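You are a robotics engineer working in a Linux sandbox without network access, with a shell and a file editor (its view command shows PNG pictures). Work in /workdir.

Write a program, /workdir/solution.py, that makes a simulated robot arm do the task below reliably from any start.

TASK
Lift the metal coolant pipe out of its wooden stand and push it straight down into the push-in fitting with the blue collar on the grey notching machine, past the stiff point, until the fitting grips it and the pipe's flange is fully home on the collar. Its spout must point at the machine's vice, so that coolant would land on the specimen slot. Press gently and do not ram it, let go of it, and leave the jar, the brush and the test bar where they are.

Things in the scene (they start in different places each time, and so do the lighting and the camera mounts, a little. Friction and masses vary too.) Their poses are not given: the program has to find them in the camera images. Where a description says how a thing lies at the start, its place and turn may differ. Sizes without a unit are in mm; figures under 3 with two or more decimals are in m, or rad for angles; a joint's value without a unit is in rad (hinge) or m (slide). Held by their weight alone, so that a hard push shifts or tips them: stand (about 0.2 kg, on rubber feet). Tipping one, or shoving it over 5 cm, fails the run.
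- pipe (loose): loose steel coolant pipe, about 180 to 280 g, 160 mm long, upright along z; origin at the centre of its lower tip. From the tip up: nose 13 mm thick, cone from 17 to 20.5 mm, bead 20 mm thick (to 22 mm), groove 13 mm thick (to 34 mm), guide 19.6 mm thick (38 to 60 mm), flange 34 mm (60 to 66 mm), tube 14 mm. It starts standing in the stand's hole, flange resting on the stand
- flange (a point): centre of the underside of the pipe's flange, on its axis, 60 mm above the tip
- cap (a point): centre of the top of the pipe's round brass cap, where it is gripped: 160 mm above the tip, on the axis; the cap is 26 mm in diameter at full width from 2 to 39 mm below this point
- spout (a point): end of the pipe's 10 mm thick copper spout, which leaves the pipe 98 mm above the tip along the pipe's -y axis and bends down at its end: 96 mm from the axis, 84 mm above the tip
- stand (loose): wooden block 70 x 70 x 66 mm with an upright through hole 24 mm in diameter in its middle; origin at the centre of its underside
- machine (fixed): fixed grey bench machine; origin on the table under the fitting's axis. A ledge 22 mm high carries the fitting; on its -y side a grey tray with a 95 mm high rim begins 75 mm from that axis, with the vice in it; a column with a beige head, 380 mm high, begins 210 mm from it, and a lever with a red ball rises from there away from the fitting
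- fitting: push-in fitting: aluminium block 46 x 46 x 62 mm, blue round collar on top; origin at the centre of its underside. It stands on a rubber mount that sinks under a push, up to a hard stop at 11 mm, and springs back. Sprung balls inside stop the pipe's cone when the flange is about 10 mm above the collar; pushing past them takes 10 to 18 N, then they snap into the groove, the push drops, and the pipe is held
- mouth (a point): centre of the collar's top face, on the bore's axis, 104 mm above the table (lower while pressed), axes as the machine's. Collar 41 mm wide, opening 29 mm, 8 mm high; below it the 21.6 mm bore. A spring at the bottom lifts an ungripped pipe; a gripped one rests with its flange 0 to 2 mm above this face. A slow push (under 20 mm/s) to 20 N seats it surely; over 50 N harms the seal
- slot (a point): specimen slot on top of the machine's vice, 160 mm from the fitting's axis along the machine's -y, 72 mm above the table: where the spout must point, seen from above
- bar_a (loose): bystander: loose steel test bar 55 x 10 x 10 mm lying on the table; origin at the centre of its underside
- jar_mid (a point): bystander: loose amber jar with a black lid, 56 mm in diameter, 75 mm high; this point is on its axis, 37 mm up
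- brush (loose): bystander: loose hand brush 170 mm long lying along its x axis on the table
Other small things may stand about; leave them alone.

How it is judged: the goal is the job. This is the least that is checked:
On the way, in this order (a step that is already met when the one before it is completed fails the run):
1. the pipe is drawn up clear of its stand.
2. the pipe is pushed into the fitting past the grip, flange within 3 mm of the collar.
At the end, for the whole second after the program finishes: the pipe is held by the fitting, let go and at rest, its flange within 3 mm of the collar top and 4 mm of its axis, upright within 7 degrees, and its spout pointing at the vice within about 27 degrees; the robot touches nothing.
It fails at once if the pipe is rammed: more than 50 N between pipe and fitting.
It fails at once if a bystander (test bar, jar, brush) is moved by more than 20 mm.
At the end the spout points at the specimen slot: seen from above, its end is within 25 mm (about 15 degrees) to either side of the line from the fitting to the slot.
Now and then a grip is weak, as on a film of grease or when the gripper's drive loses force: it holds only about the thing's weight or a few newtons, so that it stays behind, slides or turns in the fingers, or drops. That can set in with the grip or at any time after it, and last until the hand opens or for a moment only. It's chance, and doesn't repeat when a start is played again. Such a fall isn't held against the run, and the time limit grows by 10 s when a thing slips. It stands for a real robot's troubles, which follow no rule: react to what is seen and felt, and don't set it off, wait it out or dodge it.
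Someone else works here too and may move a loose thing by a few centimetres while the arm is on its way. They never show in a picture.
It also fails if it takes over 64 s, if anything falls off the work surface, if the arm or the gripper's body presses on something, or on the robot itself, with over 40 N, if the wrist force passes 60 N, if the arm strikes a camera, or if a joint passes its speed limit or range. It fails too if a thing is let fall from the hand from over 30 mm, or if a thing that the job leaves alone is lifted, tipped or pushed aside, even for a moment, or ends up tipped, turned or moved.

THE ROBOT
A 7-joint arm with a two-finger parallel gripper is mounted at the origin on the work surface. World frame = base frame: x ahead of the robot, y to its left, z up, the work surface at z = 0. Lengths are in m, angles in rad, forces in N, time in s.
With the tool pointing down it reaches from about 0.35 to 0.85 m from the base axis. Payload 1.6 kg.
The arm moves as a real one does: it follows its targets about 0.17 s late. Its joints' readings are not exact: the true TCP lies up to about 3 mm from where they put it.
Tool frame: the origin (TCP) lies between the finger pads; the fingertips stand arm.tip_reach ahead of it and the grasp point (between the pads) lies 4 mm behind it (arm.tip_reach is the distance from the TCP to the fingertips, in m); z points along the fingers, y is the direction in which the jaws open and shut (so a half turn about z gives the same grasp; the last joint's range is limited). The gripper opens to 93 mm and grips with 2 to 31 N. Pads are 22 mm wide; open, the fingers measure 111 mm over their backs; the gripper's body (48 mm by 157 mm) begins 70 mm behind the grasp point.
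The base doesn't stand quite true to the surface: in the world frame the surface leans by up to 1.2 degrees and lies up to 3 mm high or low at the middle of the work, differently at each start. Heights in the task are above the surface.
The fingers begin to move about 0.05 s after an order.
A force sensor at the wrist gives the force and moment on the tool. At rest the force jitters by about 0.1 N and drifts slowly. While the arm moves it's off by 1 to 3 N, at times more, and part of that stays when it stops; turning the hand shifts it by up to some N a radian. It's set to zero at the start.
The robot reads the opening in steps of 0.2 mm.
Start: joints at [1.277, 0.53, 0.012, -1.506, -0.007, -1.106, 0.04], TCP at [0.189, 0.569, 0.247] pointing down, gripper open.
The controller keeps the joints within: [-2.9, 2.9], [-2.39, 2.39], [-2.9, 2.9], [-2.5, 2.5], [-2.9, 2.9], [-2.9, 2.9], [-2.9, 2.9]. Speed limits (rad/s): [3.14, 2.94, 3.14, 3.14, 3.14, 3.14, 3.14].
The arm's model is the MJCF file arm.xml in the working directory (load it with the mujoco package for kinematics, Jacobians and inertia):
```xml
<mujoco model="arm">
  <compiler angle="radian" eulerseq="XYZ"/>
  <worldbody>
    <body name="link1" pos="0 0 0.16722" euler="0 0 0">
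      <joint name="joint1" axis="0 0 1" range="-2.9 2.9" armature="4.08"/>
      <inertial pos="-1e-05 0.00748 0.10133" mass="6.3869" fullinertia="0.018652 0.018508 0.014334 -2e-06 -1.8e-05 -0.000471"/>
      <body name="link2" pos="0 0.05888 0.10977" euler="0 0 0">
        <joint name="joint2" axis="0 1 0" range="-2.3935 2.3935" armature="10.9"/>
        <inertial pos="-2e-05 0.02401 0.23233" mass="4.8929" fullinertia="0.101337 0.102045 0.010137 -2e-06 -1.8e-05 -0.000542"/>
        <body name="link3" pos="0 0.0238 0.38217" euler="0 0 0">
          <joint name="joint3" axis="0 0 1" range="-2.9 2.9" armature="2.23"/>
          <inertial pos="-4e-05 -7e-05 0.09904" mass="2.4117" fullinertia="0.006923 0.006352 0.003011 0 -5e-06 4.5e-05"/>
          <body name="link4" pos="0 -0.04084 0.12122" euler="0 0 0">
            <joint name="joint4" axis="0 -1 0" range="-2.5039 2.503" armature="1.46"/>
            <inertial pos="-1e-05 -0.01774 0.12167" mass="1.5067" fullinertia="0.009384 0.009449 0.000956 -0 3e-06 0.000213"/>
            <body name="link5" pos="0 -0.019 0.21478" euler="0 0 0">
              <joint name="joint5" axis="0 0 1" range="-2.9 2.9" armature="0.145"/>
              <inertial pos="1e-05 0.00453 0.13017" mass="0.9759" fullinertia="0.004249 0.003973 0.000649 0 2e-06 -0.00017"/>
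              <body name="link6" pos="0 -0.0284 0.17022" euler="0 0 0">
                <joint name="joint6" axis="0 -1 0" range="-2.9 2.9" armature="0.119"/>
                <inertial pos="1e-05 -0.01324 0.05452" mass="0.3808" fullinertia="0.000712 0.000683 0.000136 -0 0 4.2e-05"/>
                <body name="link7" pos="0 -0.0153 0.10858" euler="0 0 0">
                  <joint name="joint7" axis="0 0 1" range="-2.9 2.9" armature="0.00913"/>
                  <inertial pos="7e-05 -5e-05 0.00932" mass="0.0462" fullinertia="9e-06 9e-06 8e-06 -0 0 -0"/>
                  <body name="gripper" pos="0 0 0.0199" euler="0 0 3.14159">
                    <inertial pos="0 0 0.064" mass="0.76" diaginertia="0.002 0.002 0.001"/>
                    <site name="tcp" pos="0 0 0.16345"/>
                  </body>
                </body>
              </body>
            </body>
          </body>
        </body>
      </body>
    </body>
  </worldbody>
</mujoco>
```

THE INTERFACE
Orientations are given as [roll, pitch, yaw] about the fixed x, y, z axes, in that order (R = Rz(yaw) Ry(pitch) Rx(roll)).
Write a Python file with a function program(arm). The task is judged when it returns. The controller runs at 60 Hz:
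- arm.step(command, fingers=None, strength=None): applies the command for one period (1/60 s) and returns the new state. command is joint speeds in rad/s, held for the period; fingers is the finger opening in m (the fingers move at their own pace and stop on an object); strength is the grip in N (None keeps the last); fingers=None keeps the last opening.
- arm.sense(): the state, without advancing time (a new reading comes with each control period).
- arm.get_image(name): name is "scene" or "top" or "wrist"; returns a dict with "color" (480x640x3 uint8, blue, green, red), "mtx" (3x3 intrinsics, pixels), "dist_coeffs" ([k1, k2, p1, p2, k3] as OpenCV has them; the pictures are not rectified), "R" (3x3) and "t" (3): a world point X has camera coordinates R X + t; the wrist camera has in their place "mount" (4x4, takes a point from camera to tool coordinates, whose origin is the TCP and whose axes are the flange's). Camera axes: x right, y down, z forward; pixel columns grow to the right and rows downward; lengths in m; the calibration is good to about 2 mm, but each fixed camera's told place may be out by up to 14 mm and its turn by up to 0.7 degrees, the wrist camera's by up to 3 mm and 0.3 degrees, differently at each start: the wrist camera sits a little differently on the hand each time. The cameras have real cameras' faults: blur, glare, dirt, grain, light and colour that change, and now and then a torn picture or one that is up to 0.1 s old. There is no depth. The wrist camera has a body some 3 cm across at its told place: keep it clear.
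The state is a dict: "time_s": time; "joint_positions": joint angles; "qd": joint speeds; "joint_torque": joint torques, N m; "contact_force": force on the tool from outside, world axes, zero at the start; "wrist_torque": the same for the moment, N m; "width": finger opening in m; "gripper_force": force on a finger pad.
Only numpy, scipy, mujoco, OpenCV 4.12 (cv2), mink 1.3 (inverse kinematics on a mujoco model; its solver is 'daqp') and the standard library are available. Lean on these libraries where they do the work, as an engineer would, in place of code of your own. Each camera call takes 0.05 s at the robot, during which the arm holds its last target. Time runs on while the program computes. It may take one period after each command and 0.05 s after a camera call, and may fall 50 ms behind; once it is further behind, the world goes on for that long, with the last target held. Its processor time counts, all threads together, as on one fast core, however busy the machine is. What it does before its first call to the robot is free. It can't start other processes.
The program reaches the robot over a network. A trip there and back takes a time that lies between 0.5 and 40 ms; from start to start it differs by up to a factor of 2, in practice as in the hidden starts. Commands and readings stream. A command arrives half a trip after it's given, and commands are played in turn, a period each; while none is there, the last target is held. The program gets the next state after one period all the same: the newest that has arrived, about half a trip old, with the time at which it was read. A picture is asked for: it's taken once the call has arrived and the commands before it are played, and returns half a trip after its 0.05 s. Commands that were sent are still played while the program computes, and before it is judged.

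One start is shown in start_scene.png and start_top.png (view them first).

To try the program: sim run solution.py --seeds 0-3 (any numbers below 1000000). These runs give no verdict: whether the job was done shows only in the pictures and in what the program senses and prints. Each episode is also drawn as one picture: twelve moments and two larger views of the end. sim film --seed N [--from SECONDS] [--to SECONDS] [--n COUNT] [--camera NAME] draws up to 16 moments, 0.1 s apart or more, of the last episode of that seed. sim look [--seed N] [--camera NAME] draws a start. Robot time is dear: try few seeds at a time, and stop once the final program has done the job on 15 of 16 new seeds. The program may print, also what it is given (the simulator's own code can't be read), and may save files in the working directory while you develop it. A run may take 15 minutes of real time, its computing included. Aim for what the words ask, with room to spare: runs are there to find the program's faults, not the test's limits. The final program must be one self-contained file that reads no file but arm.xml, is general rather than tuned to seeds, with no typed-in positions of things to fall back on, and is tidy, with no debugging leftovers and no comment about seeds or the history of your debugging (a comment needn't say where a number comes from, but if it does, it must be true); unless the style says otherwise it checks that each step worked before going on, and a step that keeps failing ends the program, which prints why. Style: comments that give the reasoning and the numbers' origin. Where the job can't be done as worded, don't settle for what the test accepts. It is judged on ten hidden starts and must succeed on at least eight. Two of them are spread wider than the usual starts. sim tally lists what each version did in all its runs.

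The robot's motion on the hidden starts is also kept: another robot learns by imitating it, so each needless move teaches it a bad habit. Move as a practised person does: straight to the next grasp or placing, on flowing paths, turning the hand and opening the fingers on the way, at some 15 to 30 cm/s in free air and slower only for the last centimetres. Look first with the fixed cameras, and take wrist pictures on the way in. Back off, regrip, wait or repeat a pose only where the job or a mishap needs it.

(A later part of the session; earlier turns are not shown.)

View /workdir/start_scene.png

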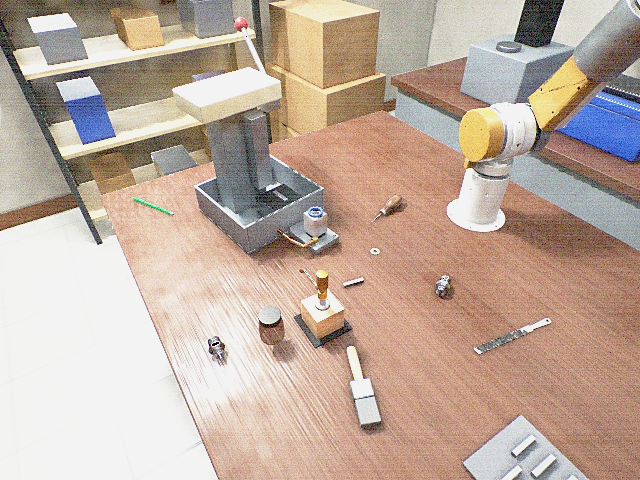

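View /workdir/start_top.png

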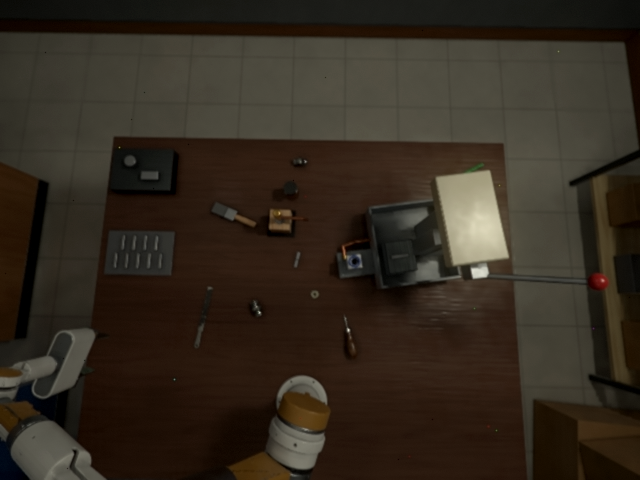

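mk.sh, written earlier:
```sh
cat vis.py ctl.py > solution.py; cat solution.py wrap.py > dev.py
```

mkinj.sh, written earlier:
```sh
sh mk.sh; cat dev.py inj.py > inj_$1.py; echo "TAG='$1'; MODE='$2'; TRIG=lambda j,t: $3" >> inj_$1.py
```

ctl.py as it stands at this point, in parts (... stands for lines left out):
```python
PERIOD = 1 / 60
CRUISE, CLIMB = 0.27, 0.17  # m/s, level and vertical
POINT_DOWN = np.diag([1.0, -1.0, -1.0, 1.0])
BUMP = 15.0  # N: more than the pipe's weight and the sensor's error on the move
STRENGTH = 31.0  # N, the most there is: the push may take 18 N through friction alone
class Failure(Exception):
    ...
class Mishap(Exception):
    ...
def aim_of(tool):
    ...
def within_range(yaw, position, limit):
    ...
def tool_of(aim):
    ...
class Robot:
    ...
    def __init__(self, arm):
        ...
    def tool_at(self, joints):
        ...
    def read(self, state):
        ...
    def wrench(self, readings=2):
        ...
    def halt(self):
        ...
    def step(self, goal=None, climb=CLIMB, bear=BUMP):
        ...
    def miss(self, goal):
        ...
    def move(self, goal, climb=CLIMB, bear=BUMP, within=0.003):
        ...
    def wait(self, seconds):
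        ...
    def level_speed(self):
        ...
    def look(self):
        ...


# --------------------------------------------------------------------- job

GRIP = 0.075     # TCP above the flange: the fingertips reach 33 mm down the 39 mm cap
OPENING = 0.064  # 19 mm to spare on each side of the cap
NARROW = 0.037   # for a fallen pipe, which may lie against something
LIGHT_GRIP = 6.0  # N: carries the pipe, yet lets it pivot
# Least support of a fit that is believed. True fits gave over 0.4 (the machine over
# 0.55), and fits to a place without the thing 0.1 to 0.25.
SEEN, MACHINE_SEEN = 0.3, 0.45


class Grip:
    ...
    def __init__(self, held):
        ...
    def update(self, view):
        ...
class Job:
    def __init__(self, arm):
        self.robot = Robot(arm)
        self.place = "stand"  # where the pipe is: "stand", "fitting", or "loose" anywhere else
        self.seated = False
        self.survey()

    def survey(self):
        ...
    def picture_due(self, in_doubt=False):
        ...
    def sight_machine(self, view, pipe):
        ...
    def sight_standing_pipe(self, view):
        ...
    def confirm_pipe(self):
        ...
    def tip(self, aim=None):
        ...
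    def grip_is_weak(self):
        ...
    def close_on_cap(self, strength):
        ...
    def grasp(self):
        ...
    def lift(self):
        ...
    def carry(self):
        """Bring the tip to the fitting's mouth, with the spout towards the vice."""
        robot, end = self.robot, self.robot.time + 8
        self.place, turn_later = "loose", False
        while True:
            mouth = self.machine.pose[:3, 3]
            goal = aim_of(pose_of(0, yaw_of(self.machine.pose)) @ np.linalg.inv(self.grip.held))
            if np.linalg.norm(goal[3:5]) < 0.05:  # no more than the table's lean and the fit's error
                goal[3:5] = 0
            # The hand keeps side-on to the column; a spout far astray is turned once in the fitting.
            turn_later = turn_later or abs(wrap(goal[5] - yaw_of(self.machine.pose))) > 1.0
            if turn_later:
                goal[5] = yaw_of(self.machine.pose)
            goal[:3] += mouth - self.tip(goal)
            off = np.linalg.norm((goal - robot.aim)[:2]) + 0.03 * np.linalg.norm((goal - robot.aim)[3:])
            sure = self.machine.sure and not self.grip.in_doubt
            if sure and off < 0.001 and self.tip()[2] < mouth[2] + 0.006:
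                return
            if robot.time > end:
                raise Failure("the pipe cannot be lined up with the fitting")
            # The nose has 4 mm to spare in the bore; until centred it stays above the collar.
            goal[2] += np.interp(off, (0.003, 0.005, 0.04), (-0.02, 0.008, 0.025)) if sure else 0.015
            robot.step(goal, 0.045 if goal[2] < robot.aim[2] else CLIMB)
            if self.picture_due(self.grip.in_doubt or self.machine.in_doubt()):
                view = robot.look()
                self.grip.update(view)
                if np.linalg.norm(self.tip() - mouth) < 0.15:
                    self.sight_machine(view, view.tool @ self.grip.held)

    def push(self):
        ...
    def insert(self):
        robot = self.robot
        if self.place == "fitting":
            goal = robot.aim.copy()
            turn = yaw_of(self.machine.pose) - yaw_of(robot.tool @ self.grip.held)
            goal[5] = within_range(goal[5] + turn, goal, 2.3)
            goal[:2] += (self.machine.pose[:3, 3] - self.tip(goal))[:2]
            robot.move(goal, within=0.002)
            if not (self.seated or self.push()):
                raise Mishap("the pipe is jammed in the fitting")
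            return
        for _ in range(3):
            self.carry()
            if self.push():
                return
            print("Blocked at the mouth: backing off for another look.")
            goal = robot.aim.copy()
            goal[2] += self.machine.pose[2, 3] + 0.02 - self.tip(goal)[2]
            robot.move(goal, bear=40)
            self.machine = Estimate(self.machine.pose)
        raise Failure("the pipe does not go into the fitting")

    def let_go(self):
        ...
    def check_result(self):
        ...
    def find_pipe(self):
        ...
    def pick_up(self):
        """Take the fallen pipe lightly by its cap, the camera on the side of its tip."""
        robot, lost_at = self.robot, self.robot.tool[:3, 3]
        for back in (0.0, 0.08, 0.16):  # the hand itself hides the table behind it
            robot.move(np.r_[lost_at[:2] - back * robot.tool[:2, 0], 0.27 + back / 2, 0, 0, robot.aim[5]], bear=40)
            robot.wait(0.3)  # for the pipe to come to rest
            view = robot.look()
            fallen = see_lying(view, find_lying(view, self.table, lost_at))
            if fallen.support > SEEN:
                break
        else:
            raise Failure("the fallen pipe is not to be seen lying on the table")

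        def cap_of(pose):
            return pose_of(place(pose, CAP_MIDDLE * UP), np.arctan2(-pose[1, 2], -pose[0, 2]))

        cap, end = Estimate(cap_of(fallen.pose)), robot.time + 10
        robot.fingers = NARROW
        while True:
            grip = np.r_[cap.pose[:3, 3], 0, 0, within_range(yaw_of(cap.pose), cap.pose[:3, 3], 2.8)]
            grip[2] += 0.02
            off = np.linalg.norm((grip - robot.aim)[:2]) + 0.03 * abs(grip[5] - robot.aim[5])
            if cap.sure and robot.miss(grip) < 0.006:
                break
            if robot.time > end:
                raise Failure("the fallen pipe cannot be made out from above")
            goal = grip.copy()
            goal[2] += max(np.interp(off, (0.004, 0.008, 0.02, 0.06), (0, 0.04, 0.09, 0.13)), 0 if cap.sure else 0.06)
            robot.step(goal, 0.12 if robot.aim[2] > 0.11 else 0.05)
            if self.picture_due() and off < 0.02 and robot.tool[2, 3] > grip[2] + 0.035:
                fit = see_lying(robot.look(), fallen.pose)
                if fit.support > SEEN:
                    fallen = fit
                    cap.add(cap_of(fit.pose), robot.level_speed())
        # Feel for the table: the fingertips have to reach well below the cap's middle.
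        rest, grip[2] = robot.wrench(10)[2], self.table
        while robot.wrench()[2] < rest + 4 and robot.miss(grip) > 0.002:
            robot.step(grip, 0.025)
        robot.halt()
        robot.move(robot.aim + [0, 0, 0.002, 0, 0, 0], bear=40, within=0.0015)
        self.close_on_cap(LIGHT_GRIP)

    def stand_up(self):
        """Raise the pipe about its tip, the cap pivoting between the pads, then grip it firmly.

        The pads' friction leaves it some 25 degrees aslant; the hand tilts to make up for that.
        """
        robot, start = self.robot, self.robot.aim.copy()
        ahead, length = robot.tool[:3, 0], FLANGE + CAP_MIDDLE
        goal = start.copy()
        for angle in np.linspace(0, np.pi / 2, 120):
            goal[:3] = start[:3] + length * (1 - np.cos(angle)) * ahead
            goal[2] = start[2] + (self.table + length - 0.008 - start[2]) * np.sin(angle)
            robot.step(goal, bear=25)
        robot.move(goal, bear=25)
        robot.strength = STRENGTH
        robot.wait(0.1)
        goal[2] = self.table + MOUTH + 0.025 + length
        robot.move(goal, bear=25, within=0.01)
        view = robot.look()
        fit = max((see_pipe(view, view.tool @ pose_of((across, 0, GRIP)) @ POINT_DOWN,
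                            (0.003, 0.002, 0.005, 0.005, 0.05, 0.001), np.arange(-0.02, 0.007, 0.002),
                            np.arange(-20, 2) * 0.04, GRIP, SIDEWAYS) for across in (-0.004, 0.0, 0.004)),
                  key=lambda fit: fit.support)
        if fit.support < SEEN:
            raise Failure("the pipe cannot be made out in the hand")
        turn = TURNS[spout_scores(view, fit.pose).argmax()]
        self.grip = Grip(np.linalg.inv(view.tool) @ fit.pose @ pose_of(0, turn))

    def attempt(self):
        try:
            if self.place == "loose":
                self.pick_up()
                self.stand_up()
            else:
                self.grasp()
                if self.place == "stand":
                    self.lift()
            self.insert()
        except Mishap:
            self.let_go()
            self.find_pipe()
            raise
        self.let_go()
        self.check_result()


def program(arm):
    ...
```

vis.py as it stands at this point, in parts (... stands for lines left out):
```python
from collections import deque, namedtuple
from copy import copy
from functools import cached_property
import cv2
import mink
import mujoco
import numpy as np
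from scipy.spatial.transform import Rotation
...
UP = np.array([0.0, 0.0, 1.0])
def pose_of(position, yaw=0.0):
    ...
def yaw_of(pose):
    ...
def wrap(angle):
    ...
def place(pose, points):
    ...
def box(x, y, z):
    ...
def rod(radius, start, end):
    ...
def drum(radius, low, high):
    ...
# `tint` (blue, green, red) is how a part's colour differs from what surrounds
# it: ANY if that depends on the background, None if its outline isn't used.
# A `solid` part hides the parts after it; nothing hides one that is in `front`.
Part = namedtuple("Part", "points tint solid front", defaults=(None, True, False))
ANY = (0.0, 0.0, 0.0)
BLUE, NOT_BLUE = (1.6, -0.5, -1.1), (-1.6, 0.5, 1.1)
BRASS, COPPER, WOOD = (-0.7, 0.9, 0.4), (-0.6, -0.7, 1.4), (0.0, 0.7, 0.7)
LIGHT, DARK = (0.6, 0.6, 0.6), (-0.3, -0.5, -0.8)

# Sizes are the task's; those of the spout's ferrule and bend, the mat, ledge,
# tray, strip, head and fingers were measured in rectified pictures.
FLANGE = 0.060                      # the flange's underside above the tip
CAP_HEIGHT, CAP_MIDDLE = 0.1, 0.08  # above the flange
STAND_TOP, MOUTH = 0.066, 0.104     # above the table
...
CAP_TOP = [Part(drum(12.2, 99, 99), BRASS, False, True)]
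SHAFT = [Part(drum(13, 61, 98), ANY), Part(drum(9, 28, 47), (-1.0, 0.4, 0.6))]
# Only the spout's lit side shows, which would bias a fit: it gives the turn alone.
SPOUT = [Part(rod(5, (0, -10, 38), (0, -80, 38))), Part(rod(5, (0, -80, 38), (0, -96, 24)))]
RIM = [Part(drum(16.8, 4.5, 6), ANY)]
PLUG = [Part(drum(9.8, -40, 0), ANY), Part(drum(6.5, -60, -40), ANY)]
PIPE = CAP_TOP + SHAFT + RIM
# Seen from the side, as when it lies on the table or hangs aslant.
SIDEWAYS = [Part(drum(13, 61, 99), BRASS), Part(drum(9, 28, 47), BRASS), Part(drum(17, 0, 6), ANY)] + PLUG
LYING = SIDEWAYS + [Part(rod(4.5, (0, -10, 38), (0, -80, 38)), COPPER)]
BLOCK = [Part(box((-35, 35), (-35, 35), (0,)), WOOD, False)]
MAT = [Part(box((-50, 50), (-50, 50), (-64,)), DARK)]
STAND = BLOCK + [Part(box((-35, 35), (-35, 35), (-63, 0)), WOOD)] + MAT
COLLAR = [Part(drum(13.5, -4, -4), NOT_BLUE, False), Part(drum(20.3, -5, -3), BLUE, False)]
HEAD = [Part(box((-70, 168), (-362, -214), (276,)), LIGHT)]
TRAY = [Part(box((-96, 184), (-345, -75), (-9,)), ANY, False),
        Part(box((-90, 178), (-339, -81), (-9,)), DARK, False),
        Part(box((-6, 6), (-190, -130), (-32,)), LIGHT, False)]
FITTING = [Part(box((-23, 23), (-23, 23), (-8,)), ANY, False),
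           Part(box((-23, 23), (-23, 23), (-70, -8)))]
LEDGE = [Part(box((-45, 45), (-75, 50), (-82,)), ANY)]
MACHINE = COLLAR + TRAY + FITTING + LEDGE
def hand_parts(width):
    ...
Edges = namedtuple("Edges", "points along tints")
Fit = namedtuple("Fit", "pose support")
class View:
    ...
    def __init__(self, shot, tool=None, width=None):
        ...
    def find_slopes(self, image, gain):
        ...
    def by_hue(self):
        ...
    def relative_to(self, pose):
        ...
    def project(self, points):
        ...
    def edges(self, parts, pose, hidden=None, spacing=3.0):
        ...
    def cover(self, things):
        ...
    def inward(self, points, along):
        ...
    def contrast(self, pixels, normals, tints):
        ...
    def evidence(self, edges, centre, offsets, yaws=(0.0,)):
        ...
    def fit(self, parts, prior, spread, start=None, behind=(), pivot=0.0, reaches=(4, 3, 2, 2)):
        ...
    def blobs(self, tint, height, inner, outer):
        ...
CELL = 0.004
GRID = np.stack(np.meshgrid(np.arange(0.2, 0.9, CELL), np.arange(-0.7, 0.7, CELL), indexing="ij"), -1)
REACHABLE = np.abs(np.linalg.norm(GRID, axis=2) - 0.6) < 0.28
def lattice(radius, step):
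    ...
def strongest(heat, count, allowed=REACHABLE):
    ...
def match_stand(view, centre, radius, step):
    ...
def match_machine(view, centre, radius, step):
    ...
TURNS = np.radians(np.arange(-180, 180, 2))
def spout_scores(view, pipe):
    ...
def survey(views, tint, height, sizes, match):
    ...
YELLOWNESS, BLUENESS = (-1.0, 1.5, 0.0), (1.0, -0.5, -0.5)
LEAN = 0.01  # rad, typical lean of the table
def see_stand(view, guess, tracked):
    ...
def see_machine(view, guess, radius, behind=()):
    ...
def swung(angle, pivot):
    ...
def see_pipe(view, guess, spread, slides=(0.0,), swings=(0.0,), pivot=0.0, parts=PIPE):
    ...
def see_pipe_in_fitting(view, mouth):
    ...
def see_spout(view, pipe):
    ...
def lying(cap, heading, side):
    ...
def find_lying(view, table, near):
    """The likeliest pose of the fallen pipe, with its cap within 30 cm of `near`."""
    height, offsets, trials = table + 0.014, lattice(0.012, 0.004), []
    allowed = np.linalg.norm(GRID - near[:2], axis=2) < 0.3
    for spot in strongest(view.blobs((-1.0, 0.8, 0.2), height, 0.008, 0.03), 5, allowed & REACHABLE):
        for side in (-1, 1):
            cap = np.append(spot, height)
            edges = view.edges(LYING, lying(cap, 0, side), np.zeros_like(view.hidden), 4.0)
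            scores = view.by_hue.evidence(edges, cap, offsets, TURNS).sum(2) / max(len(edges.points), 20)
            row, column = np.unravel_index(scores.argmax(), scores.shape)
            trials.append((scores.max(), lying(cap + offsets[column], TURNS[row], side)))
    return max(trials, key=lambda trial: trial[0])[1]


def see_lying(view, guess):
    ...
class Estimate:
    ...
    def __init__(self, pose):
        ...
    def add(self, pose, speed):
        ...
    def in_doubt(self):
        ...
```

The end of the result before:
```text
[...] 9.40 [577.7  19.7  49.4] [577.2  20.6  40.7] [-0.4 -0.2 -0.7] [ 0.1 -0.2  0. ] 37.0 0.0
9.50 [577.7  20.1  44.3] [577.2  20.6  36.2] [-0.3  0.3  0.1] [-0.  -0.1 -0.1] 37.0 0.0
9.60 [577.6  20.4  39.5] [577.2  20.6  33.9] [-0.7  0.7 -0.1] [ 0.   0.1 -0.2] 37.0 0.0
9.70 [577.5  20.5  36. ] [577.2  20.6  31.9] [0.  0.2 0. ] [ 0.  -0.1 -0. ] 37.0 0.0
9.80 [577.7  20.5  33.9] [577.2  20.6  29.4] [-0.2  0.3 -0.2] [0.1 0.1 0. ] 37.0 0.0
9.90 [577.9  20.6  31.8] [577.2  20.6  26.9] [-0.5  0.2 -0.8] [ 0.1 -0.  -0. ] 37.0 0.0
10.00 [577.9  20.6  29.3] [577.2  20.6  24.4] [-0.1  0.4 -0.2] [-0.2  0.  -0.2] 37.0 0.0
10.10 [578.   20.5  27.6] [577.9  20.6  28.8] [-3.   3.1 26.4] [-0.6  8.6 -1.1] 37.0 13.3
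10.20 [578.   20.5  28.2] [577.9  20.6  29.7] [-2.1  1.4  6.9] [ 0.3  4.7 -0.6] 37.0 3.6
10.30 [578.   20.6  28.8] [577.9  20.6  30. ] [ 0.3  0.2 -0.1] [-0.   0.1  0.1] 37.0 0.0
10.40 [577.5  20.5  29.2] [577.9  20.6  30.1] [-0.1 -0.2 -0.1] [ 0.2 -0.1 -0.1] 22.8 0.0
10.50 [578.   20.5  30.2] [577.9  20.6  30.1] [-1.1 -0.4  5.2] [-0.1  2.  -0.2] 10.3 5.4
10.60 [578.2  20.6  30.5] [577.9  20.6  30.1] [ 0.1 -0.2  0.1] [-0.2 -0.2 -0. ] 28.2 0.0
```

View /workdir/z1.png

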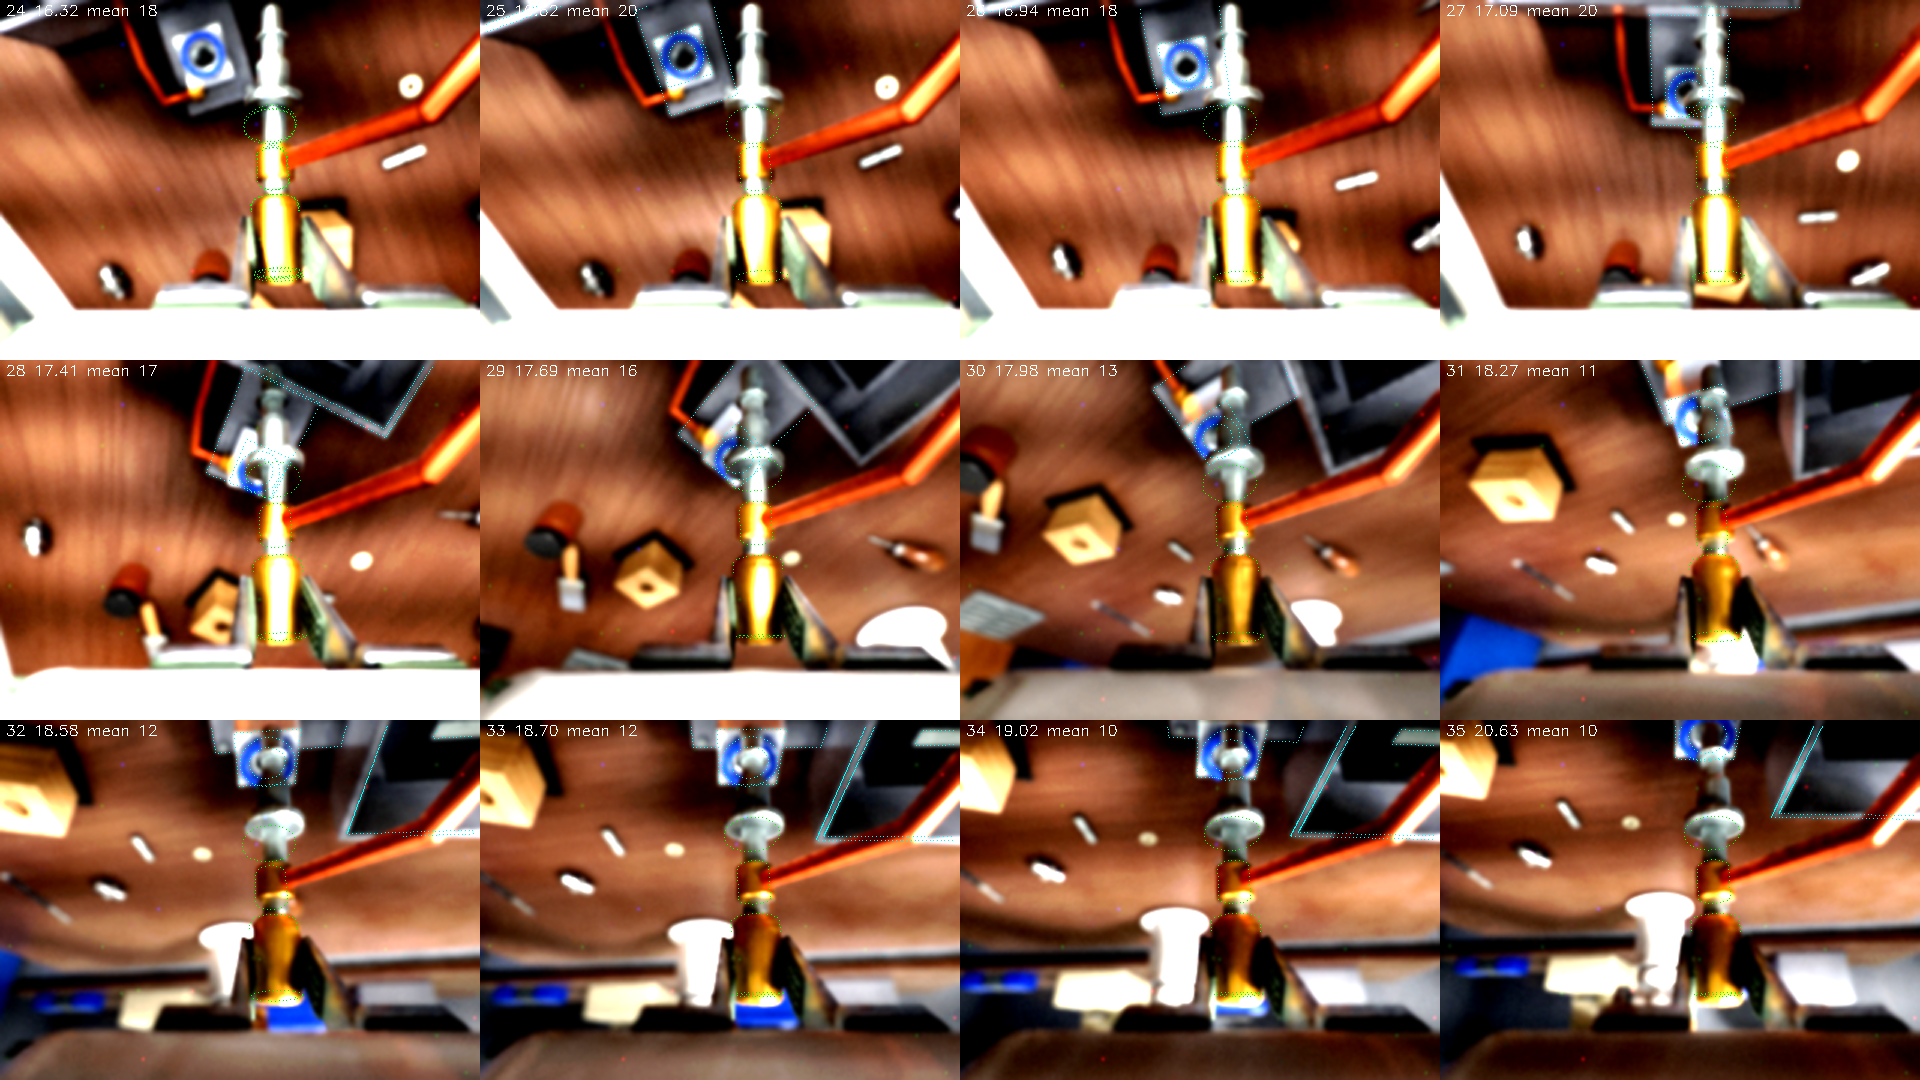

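```bash
cd /workdir; python - <<'E'
s=open('ctl.py').read()
def rep(a,b,c=1):
    global s
    assert a in s,a
    s=s.replace(a,b)
rep("LIGHT_GRIP = 6.0","LIGHT_GRIP = 4.0"); rep("np.arange(-20, 2) * 0.04","np.arange(-30, 2) * 0.04")
rep("        self.seated = False\n","        self.seated = False\n        self.pick_spots = deque([CAP_MIDDLE, CAP_MIDDLE - 0.012, CAP_MIDDLE + 0.01])\n")
rep('''        def cap_of(pose):
            return pose_of(place(pose, CAP_MIDDLE * UP),''','''        # Something may be in a finger's way, so each try takes another spot on the cap.
        if not self.pick_spots:
            raise Failure("the fallen pipe cannot be picked up")
        spot = self.pick_spots.popleft()

        def cap_of(pose):
            return pose_of(place(pose, spot * UP),''')
rep('''        self.close_on_cap(LIGHT_GRIP)

    def stand_up(self):''','''        self.close_on_cap(LIGHT_GRIP)
        self.stand_up(spot)

    def stand_up(self, spot):''')
rep("                self.pick_up()\n                self.stand_up()\n","                self.pick_up()\n")
rep("FLANGE + CAP_MIDDLE\n","FLANGE + spot\n")
rep("np.arange(-0.02, 0.007, 0.002),","GRIP - spot + np.arange(-0.016, 0.009, 0.002),")
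rep("(0.003, 0.002, 0.005, 0.005, 0.05, 0.001)","(0.003, 0.002, 0.01, 0.005, 0.05, 0.001)")
rep("leaves it some 25 degrees aslant","leaves it aslant")
open('ctl.py','w').write(s)
E
sh mkinj.sh b drop "PHASE[0]=='carry' and t>PHASE[1]+0.8"; python an.py "
R=load('74610b');r=R['views'][24];view=View(r['shot'],r['tool'],r['width'])
for a in (-.004,0,.004):
  f=see_pipe(view, view.tool @ pose_of((a, 0, GRIP)) @ POINT_DOWN,(0.003, 0.002, 0.01, 0.005, 0.05, 0.001), np.arange(-0.021, 0.005, 0.002),np.arange(-30, 2) * 0.04, GRIP, SIDEWAYS); h=np.linalg.inv(view.tool)@f.pose; print(h[:3,3]*1000,eul(POINT_DOWN@h),f.support)
"; sim run inj_b.py --seeds 12,14,15,16 | grep -v "^  printed"
```

```text
[72.2 -0.2 39.4] [ -0.1 -62.5   0. ] 0.37244897959183676
[72.3 -0.3 38.8] [ -0.1 -62.    0. ] 0.35714285714285715
[72.3 -0.4 38.3] [ -0.1 -61.7  -0. ] 0.3604060913705584
seed 12: ran (20.53 s, 0.93 s of it while the program computed)
  peaks (forces smoothed over 0.04 s; joint_speed as a share of its limit): {'wrist_N': 3.54, 'joint_speed': 0.3}
    fault on 5.1333
    Mishap: the pipe slipped out of the fingers; the pipe's place is now: loose.
    Stopped: the fallen pipe cannot be made out from above.
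    survey@0.0 grasp@0.0 lift@3.6 carry@4.3 let_go@5.6 find_pipe@5.8 pick_up@6.5
    rec 74610b
seed 14: ran (37.64 s, 1.25 s of it while the program computed)
  peaks (forces smoothed over 0.04 s; joint_speed as a share of its limit): {'wrist_N': 25.67, 'joint_speed': 0.51}
    fault on 4.5667
    Mishap: the pipe slipped out of the fingers; the pipe's place is now: loose.
    Mishap: the fingers did not close on the cap; the pipe's place is now: loose.
    Pushed with 27 N to a depth of 71 mm; felt the snap.
    The spout points 166 degrees off the slot.
    Mishap: the spout has to be turned; the pipe's place is now: fitting.
    The spout points 2 degrees off the slot.
    Done: the pipe is seated and its spout points at the vice.
    survey@0.0 grasp@0.0 lift@3.1 carry@3.8 let_go@5.0 find_pipe@5.2 pick_up@5.4 let_go@10.8 find_pipe@11.0 pick_up@11.0 stand_up@18.2 carry@21.8 push@24.4 let_go@27.9 check_result@28.5 grasp@29.3 let_go@35.2 check_result@35.4
    rec 04216b
seed 15: ran (35.44 s, 0.72 s of it while the program computed)
  peaks (forces smoothed over 0.04 s; joint_speed as a share of its limit): {'wrist_N': 24.24, 'joint_speed': 0.47}
    fault on 4.6083
    Mishap: the pipe slipped out of the fingers; the pipe's place is now: loose.
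    Pushed with 26 N to a depth of 74 mm; felt the snap.
    The spout points 169 degrees off the slot.
    Mishap: the spout has to be turned; the pipe's place is now: fitting.
    Stopped: the arm does not get to where it is sent.
    survey@0.0 grasp@0.0 lift@3.1 carry@3.8 let_go@5.0 find_pipe@5.2 pick_up@5.4 stand_up@11.8 carry@15.5 push@18.2 let_go@21.8 check_result@22.4 grasp@23.1
    rec 89910b
seed 16: ran (31.21 s, 0.83 s of it while the program computed)
  peaks (forces smoothed over 0.04 s; joint_speed as a share of its limit): {'wrist_N': 23.66, 'joint_speed': 0.49}
    fault on 4.5833
    Mishap: the pipe slipped out of the fingers; the pipe's place is now: loose.
    Pushed with 25 N to a depth of 72 mm; felt the snap.
    The spout points 166 degrees off the slot.
    Mishap: the spout has to be turned; the pipe's place is now: fitting.
    The spout points 2 degrees off the slot.
    Done: the pipe is seated and its spout points at the vice.
    survey@0.0 grasp@0.0 lift@3.1 carry@3.8 let_go@5.0 find_pipe@5.2 pick_up@5.4 stand_up@11.8 carry@15.5 push@18.1 let_go@21.8 check_result@22.4 grasp@23.2 let_go@28.9 check_result@29.0
    rec 66295b
seed 12 drawn, picture: /workdir/pics/film_45_12.png
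seed 14 drawn, picture: /workdir/pics/film_45_14.png
seed 15 drawn, picture: /workdir/pics/film_45_15.png
seed 16 drawn, picture: /workdir/pics/film_45_16.png
4 run
```

```bash
cd /workdir; python an.py "R=load('74610b');fits(R)" | cut -c1-130| grep lying | head -14;  python an.py "R=load('89910b');states(R,23,34,25);print(R['states'][-1]['joint_positions'],R['states'][-1]['aim']);fits(R)" | cut -c1-130 | awk 'NR<29 || /^[0-9]+ 2[2-9]/'; python an.py "R=load('74610b');n=len(R['views']);sheet(R,[i for i in range(n) if R['views'][i]['t']>7][:8])"
```

View /workdir/z1.png

View /workdir/pics/film_45_16.png

```text
19  7.26 lying   [573.7  43.6  12.8] [-153.9  -89.6   12.2] 0.27  tcp [ 583.6 -172.   270.4]
20  9.06 lying   [686.7 152.9  11.3] [ 54.3 -88.8   1.9] 0.36  tcp [ 504.7 -160.3  310.2]
21 10.72 lying   [682.8 152.7  11.3] [ 71.2 -88.6 -12.7] 0.15  tcp [626.5  59.7 180.6]
22 11.04 lying   [684.7 148.9  11. ] [ 53.5 -88.3   2.9] 0.12  tcp [640.3  83.9 143.2]
23 11.36 lying   [686.  151.3  11.2] [ 64.7 -88.5  -8.3] 0.16  tcp [642.3  85.9 108.5]
24 11.65 lying   [683.1 152.2  10.1] [ 78.8 -86.2 -19.8] 0.10  tcp [642.8  86.2  95.6]
25 11.93 lying   [685.4 153.8  10.8] [ 19.7 -89.5  38.4] 0.09  tcp [642.9  86.4  93.6]
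26 12.22 lying   [685.6 153.4  10.1] [ 65.3 -87.9  -7.9] 0.14  tcp [642.7  86.4  93.1]
27 12.50 lying   [684.  151.4  10.8] [-39.2 -89.   96.8] 0.14  tcp [642.7  86.4  93. ]
28 12.78 lying   [685.2 152.4  10.7] [ 67.8 -88.4 -10.2] 0.11  tcp [642.7  86.4  93. ]
29 13.07 lying   [685.2 151.6   9.7] [ 42.2 -88.7  14.9] 0.16  tcp [642.7  86.4  92.9]
30 13.35 lying   [684.6 153.   11. ] [ 61.4 -88.8  -3.6] 0.12  tcp [642.7  86.4  92.9]
31 13.64 lying   [684.9 152.5   9.7] [ 23.5 -88.8  34.1] 0.09  tcp [642.7  86.4  92.9]
32 13.93 lying   [685.7 152.4  10.8] [ 66.4 -88.3  -9.3] 0.17  tcp [642.7  86.4  92.9]
23.40 [ 608.7 -170.1  233.7] [ 609.6 -169.5  245.2] [ 0.1  0.3 -1.1] [-0.5 -1.9 -0.1] 64.1 0.0
23.89 [ 611.1 -169.1  246.6] [ 610.8 -169.   242.5] [-0.8  0.2 -0.1] [-1.1 -1.2 -0.2] 64.1 0.0
24.38 [ 612.8 -170.   237.6] [ 612.  -170.8  232.9] [-0.4 -0.1  0.6] [-1.  -0.6 -0.2] 64.1 0.0
24.82 [ 612.7 -172.   227.4] [ 611.5 -171.6  221.6] [-0.2 -1.1 -0.9] [-0.7  0.1 -0.2] 64.1 0.0
25.32 [ 612.6 -172.7  205.3] [ 611.1 -173.2  187. ] [-1.2  0.3  0.3] [-0.  -0.  -0.3] 64.1 0.0
25.77 [ 611.8 -175.1  178.4] [ 611.1 -174.5  174.9] [-0.5 -0.5  0.1] [-0.1 -0.  -0.1] 64.1 0.0
26.18 [ 611.3 -174.3  175.7] [ 610.9 -174.2  174.7] [-1.3  0.6  1.5] [ 3.4  2.4 -0.2] 25.3 30.8
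26.60 [ 611.7 -173.3  175.2] [ 610.8 -174.1  174.7] [-1.2  0.2  2.1] [ 2.   1.3 -0.3] 25.3 30.8
27.02 [ 611.5 -173.1  175. ] [ 610.8 -174.1  174.7] [-1.   1.8  1.6] [ 3.1  1.8 -0.4] 25.3 30.8
27.43 [ 611.7 -172.7  175. ] [ 610.8 -174.1  174.7] [-1.7  1.5  2.4] [ 5.   1.  -0.4] 25.3 30.7
27.85 [ 611.8 -172.   174.8] [ 610.8 -174.1  174.7] [-0.7  2.5  1.7] [10.3  1.3 -0.3] 25.3 30.6
28.27 [ 611.1 -171.2  174.5] [ 610.8 -174.1  174.7] [-1.8  5.3  2.7] [14.9  5.5 -0.4] 25.3 30.6
28.68 [ 610.4 -171.   174.3] [ 610.8 -174.1  174.7] [-3.6  5.1  3.4] [14.5  9.6 -0.2] 25.3 30.6
29.10 [ 610.  -171.2  174.4] [ 610.8 -174.1  174.7] [-3.6  4.3  2.4] [14.4  9.8 -0.3] 25.3 30.6
29.52 [ 609.9 -171.2  174.4] [ 610.8 -174.1  174.7] [-3.4  4.2  2.4] [14.3  9.5 -0.2] 25.3 30.6
29.93 [ 609.9 -171.2  174.5] [ 610.8 -174.1  174.7] [-3.3  4.4  2.4] [14.2  9.5 -0.2] 25.3 30.6
30.35 [ 609.9 -171.2  174.5] [ 610.8 -174.1  174.7] [-3.2  4.3  2.5] [14.   9.4 -0.2] 25.3 30.6
30.77 [ 609.9 -171.2  174.5] [ 610.8 -174.1  174.7] [-3.2  4.2  2.5] [14.2  9.3 -0.3] 25.3 30.6
31.18 [ 609.9 -171.2  174.5] [ 610.8 -174.1  174.7] [-3.3  4.3  2.5] [14.2  9.2 -0.3] 25.3 30.6
31.60 [ 609.9 -171.2  174.5] [ 610.8 -174.1  174.7] [-3.3  4.4  2.4] [14.   9.2 -0.2] 25.3 30.6
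32.02 [ 609.9 -171.2  174.5] [ 610.8 -174.1  174.7] [-3.2  4.3  2.5] [14.1  9.3 -0.1] 25.3 30.6
32.43 [ 609.9 -171.2  174.5] [ 610.8 -174.1  174.7] [-3.3  4.3  2.4] [14.   9.4 -0.4] 25.3 30.6
32.85 [ 609.9 -171.2  174.5] [ 610.8 -174.1  174.7] [-3.2  4.3  2.5] [14.   9.3 -0.3] 25.3 30.6
33.27 [ 609.9 -171.2  174.5] [ 610.8 -174.1  174.7] [-3.2  4.3  2.5] [14.2  9.3 -0.3] 25.3 30.6
33.68 [ 609.9 -171.2  174.5] [ 610.8 -174.1  174.7] [-3.3  4.3  2.5] [14.1  9.2 -0.3] 25.3 30.6
[-0.2  0.7  0.  -1.5  0.  -1.  -0.7] [ 0.6 -0.2  0.2  0.   0.   0.4]
 2  1.71 stand   [456.3 233.7  74.6] [-0.1  0.4 80.3] 0.58  tcp [381.1 330.5 231.4]
 2  1.71 pipe    [456.4 233.8  74.6] [-0.  0.  0.] 0.33  tcp [381.1 330.5 231.4]
38 23.05 machine [ 610.4 -169.   101.7] [ -0.1   0.3 -12.8] 0.73  tcp [ 608.3 -172.   220.7]
38 23.05 pipe    [ 607.5 -168.9   99.5] [0.3 1.1 0. ] 0.61  tcp [ 608.3 -172.   220.7]
39 23.15 machine [ 610.5 -168.8  101.8] [ -0.2   0.4 -12.7] 0.75  tcp [ 608.  -171.9  225.7]
39 23.15 pipe    [ 610.1 -169.2  100.9] [ 0.3  0.2 -0. ] 0.66  tcp [ 608.  -171.9  225.7]
40 23.48 machine [ 611.  -168.9  102.6] [ -0.1   0.3 -13.2] 0.79  tcp [ 609.1 -169.7  235.6]
40 23.48 pipe    [ 610.6 -169.2  102. ] [ 0.3  0.6 -0. ] 0.64  tcp [ 609.1 -169.7  235.6]
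41 23.76 machine [ 611.3 -169.8  101.6] [  0.2   0.4 -13.9] 0.83  tcp [ 611.6 -168.7  247.4]
41 23.76 pipe    [ 611.1 -169.5  102.6] [0.7 0.7 0. ] 0.60  tcp [ 611.6 -168.7  247.4]
42 24.04 machine [ 613.3 -171.5  100.3] [  0.2   0.  -18.7] 0.90  tcp [ 612.  -168.8  244.5]
42 24.04 pipe    [ 612.5 -171.   100.9] [0.4 0.4 0. ] 0.59  tcp [ 612.  -168.8  244.5]
43 24.32 machine [ 611.7 -171.2  100. ] [ -0.5   0.1 -13.9] 0.85  tcp [ 613.  -169.7  239.9]
43 24.32 pipe    [ 611.5 -171.2  100.8] [ 0.3 -0.1 -0. ] 0.66  tcp [ 613.  -169.7  239.9]
44 24.61 machine [ 611.7 -172.4  102.3] [  0.8   0.2 -14.2] 0.84  tcp [ 613.1 -171.4  233.4]
44 24.61 pipe    [ 611.7 -171.6  101.1] [ 0.6 -0.2 -0. ] 0.61  tcp [ 613.1 -171.4  233.4]
45 24.90 machine [ 611.4 -173.1  104. ] [  1.1   0.  -13.9] 0.70  tcp [ 612.6 -172.1  226.6]
45 24.90 pipe    [ 611.7 -172.5  101.6] [ 0.8 -0.4 -0. ] 0.62  tcp [ 612.6 -172.1  226.6]
46 25.22 machine [ 610.6 -174.4  102. ] [  0.6   0.1 -16.1] 0.68  tcp [ 612.8 -172.9  217.8]
46 25.22 pipe    [ 611.3 -173.5   99.7] [ 0.8 -0.6 -0. ] 0.64  tcp [ 612.8 -172.9  217.8]
47 25.53 machine [ 611.6 -174.7   94.1] [  0.2  -0.  -13.5] 0.74  tcp [ 612.  -173.4  189.4]
47 25.53 pipe    [ 611.3 -173.9   97.7] [-0.3 -0.7 -0. ] 0.67  tcp [ 612.  -173.4  189.4]
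```

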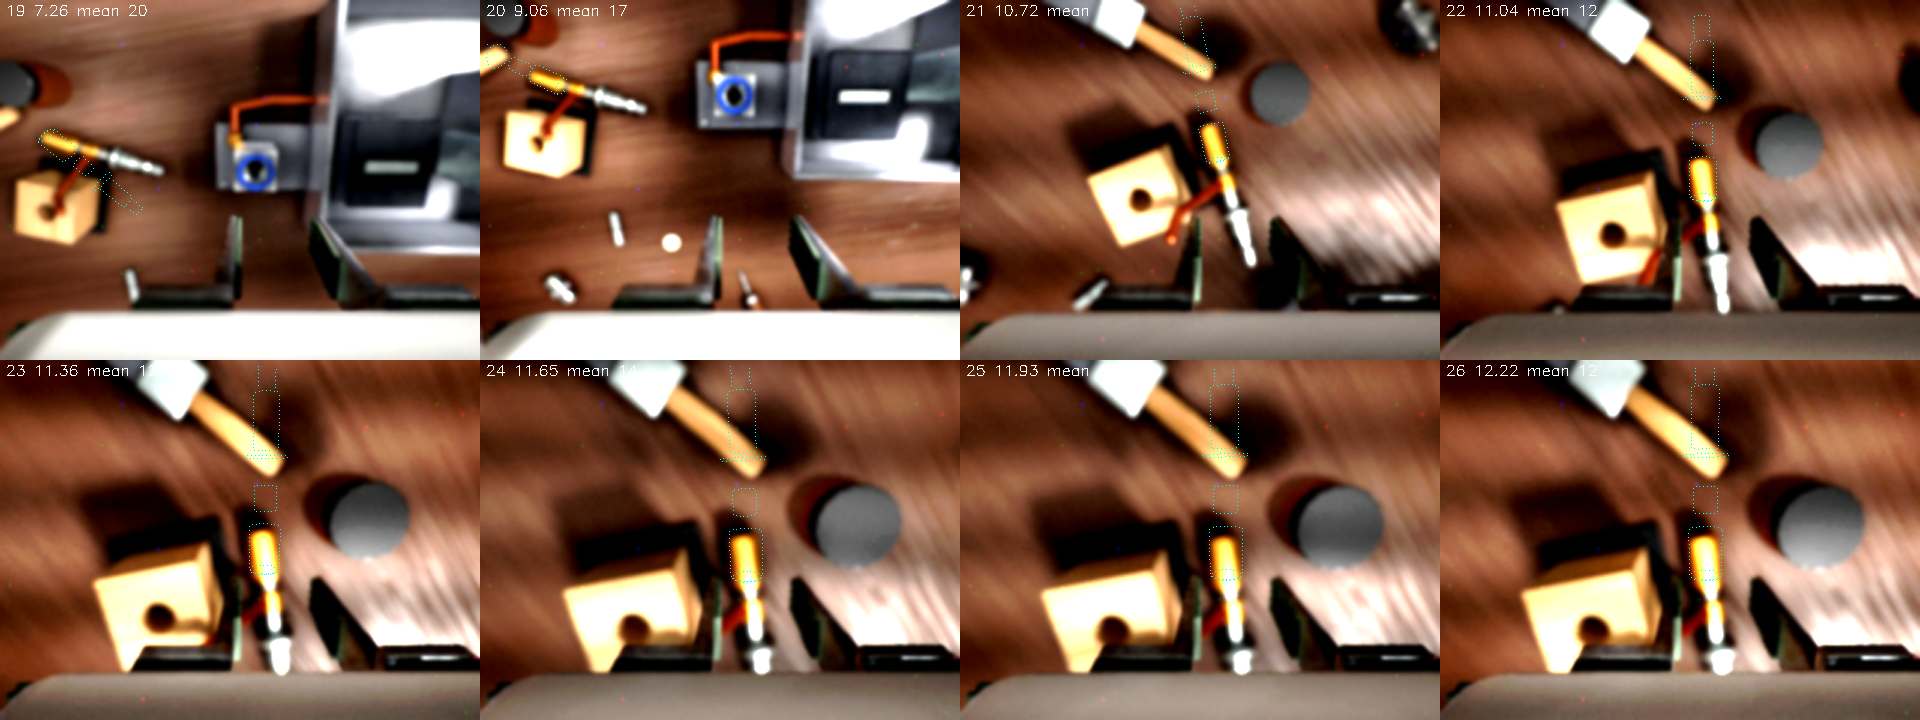

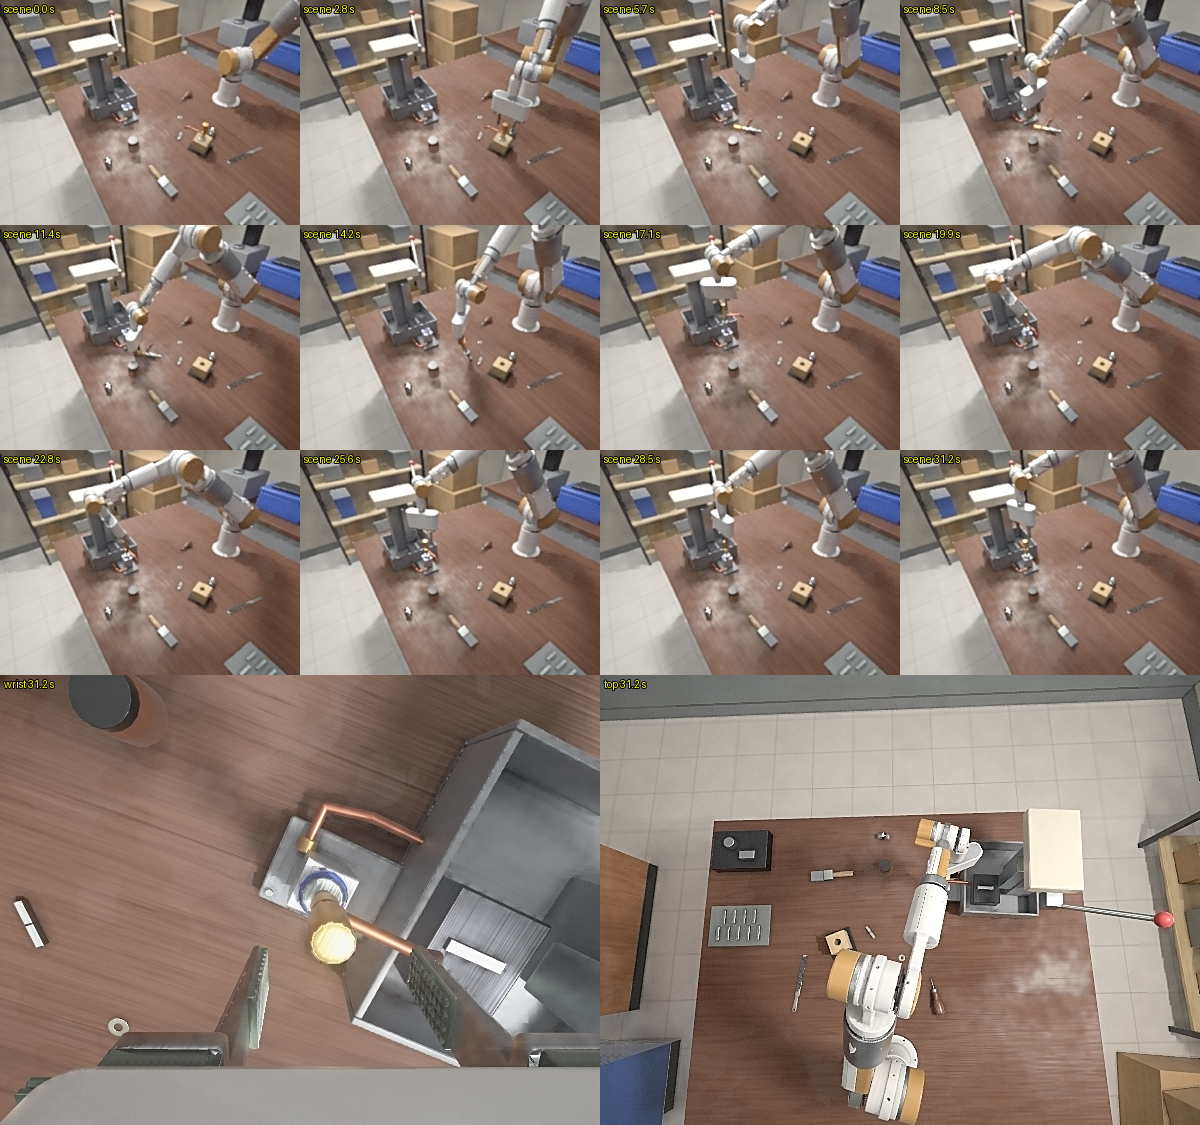

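```bash
cd /workdir; python - <<'E'
s=open('vis.py').read()
def rep(a,b,c=1):
    global s
    assert a in s,a
    s=s.replace(a,b)
rep("LYING = SIDEWAYS + [Part(rod(4.5, (0, -10, 38), (0, -80, 38)), COPPER)]","""LYING = (SIDEWAYS[:2] + [Part(part.points, STEEL) for part in SIDEWAYS[2:]]
         + [Part(rod(4.5, (0, -10, 38), (0, -80, 38)), COPPER)])""")
rep("LIGHT, DARK = (0.6, 0.6, 0.6), (-0.3, -0.5, -0.8)","LIGHT, DARK, STEEL = (0.6, 0.6, 0.6), (-0.3, -0.5, -0.8), (1.0, 0.4, -0.7)")
rep("    return max(trials, key=lambda trial: trial[0])[1]\n","    trials.sort(key=lambda trial: -trial[0])\n    return max((see_lying(view, pose) for _, pose in trials[:3]), key=lambda fit: fit.support)\n")
rep('"""The likeliest pose of the fallen pipe, with','"""The best fit of the fallen pipe, with')
open('vis.py','w').write(s)
s=open('ctl.py').read()
rep("""            view = robot.look()
            fallen = see_lying(view, find_lying(view, self.table, lost_at))""","            fallen = find_lying(robot.look(), self.table, lost_at)")
rep("robot.move(goal, within=0.002)","robot.move(goal, bear=25, within=0.007)  # the bore may hold the hand a little off")
open('ctl.py','w').write(s)
E
sh mk.sh; python an.py "
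for k in ('74610b','04216b','89910b','66295b','03175b','60906b','18239a'):
  R=load(k); F=[f for f in R['fits'] if f['kind']=='lying'][:3]
  for f in F:
    r=R['views'][f['view']];v=View(r['shot'],r['tool'],r['width']); g=find_lying(v,0.002,r['tool'][:3,3]); print(k,f['view'],place(g.pose,.08*UP)*1000,g.pose[:3,2],round(g.support,2),'| was',place(f['pose'],.08*UP)*1000,f['pose'][:3,2],round(f['support'],2))
for k in ('34496','38644','61904','47900','63273','47606'):
  R=load(k); print([round(find_lying(View(r['shot'],r['tool'],r['width']),0,r['tool'][:3,3]).support,2) for r in (R['views'][3],R['views'][11],R['views'][-1])])
"
```

```text
74610b 19 [639.8  85.3  16.5] [0.4 0.9 0. ] 0.39 | was [636.5  93.2  12.3] [ 0.8  0.6 -0. ] 0.27
74610b 20 [705.8  69.6  16. ] [-1.   0.1 -0. ] 0.35 | was [642.2  86.4  12.3] [-0.6 -0.8  0. ] 0.36
74610b 21 [639.7  79.5  17.1] [ 0.4  0.9 -0. ] 0.37 | was [640.9  84.5  12. ] [-0.5 -0.9  0. ] 0.15
04216b 14 [569.4  23.   15.8] [ 0.8 -0.6 -0. ] 0.49 | was [568.6  23.1  11.3] [ 0.8 -0.6 -0. ] 0.5
04216b 15 [572.8  21.7  15.4] [ 0.8 -0.6 -0. ] 0.44 | was [572.8  21.1  11.4] [ 0.8 -0.6 -0. ] 0.42
04216b 16 [571.7  18.1  14.8] [ 0.8 -0.6 -0. ] 0.46 | was [571.7  17.8  11.7] [ 0.8 -0.6 -0. ] 0.5
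89910b 13 [629.  -82.2  15.8] [ 0.6 -0.8  0. ] 0.46 | was [628.9 -82.6  18.1] [ 0.6 -0.8 -0. ] 0.45
89910b 14 [627.6 -86.5  14.9] [ 0.6 -0.8 -0. ] 0.39 | was [628.3 -86.2  15.9] [ 0.6 -0.8 -0. ] 0.4
89910b 15 [628.7 -87.8  15.3] [ 0.6 -0.8 -0. ] 0.41 | was [629.1 -88.2  14.7] [ 0.6 -0.8 -0. ] 0.45
66295b 12 [620.6 -89.2  16.2] [ 0.7 -0.8 -0. ] 0.52 | was [620.6 -89.3  15.6] [ 0.7 -0.8 -0. ] 0.49
66295b 13 [623.9 -92.6  16.5] [ 0.7 -0.7 -0. ] 0.43 | was [624.  -92.7  16.1] [ 0.7 -0.7 -0. ] 0.42
66295b 14 [625.9 -93.5  15.3] [ 0.7 -0.7 -0. ] 0.41 | was [624.  -96.2  15.2] [ 0.7 -0.7 -0. ] 0.41
03175b 12 [578.9 -86.5  15.9] [ 0.6 -0.8 -0. ] 0.46 | was [578.9 -87.9   9.8] [ 0.6 -0.8  0. ] 0.46
03175b 13 [577.7 -90.9  14.6] [ 0.6 -0.8 -0. ] 0.45 | was [576.3 -91.1   9.2] [ 0.6 -0.8 -0. ] 0.4
03175b 14 [578.6 -92.9  12.8] [ 0.6 -0.8  0. ] 0.37 | was [578.5 -92.4  10.4] [ 0.6 -0.8 -0.1] 0.4
60906b 19 [703.3 166.6  16. ] [0.8 0.6 0. ] 0.5 | was [703.1 166.6  16.2] [0.8 0.6 0. ] 0.5
60906b 20 [701.4 166.7  14.6] [0.8 0.6 0. ] 0.37 | was [701.8 167.7  14. ] [0.8 0.6 0. ] 0.39
60906b 21 [701.8 165.1  15. ] [0.8 0.6 0. ] 0.31 | was [701.4 165.7  12.3] [0.8 0.5 0.1] 0.41
[np.float64(0.15), np.float64(0.26), np.float64(0.26)]
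[np.float64(0.2), np.float64(0.28), np.float64(0.29)]
[np.float64(0.41), np.float64(0.23), np.float64(0.3)]
[np.float64(0.15), np.float64(0.14), np.float64(0.38)]
[np.float64(0.23), np.float64(0.23), np.float64(0.27)]
[np.float64(0.22), np.float64(0.15), np.float64(0.36)]
```

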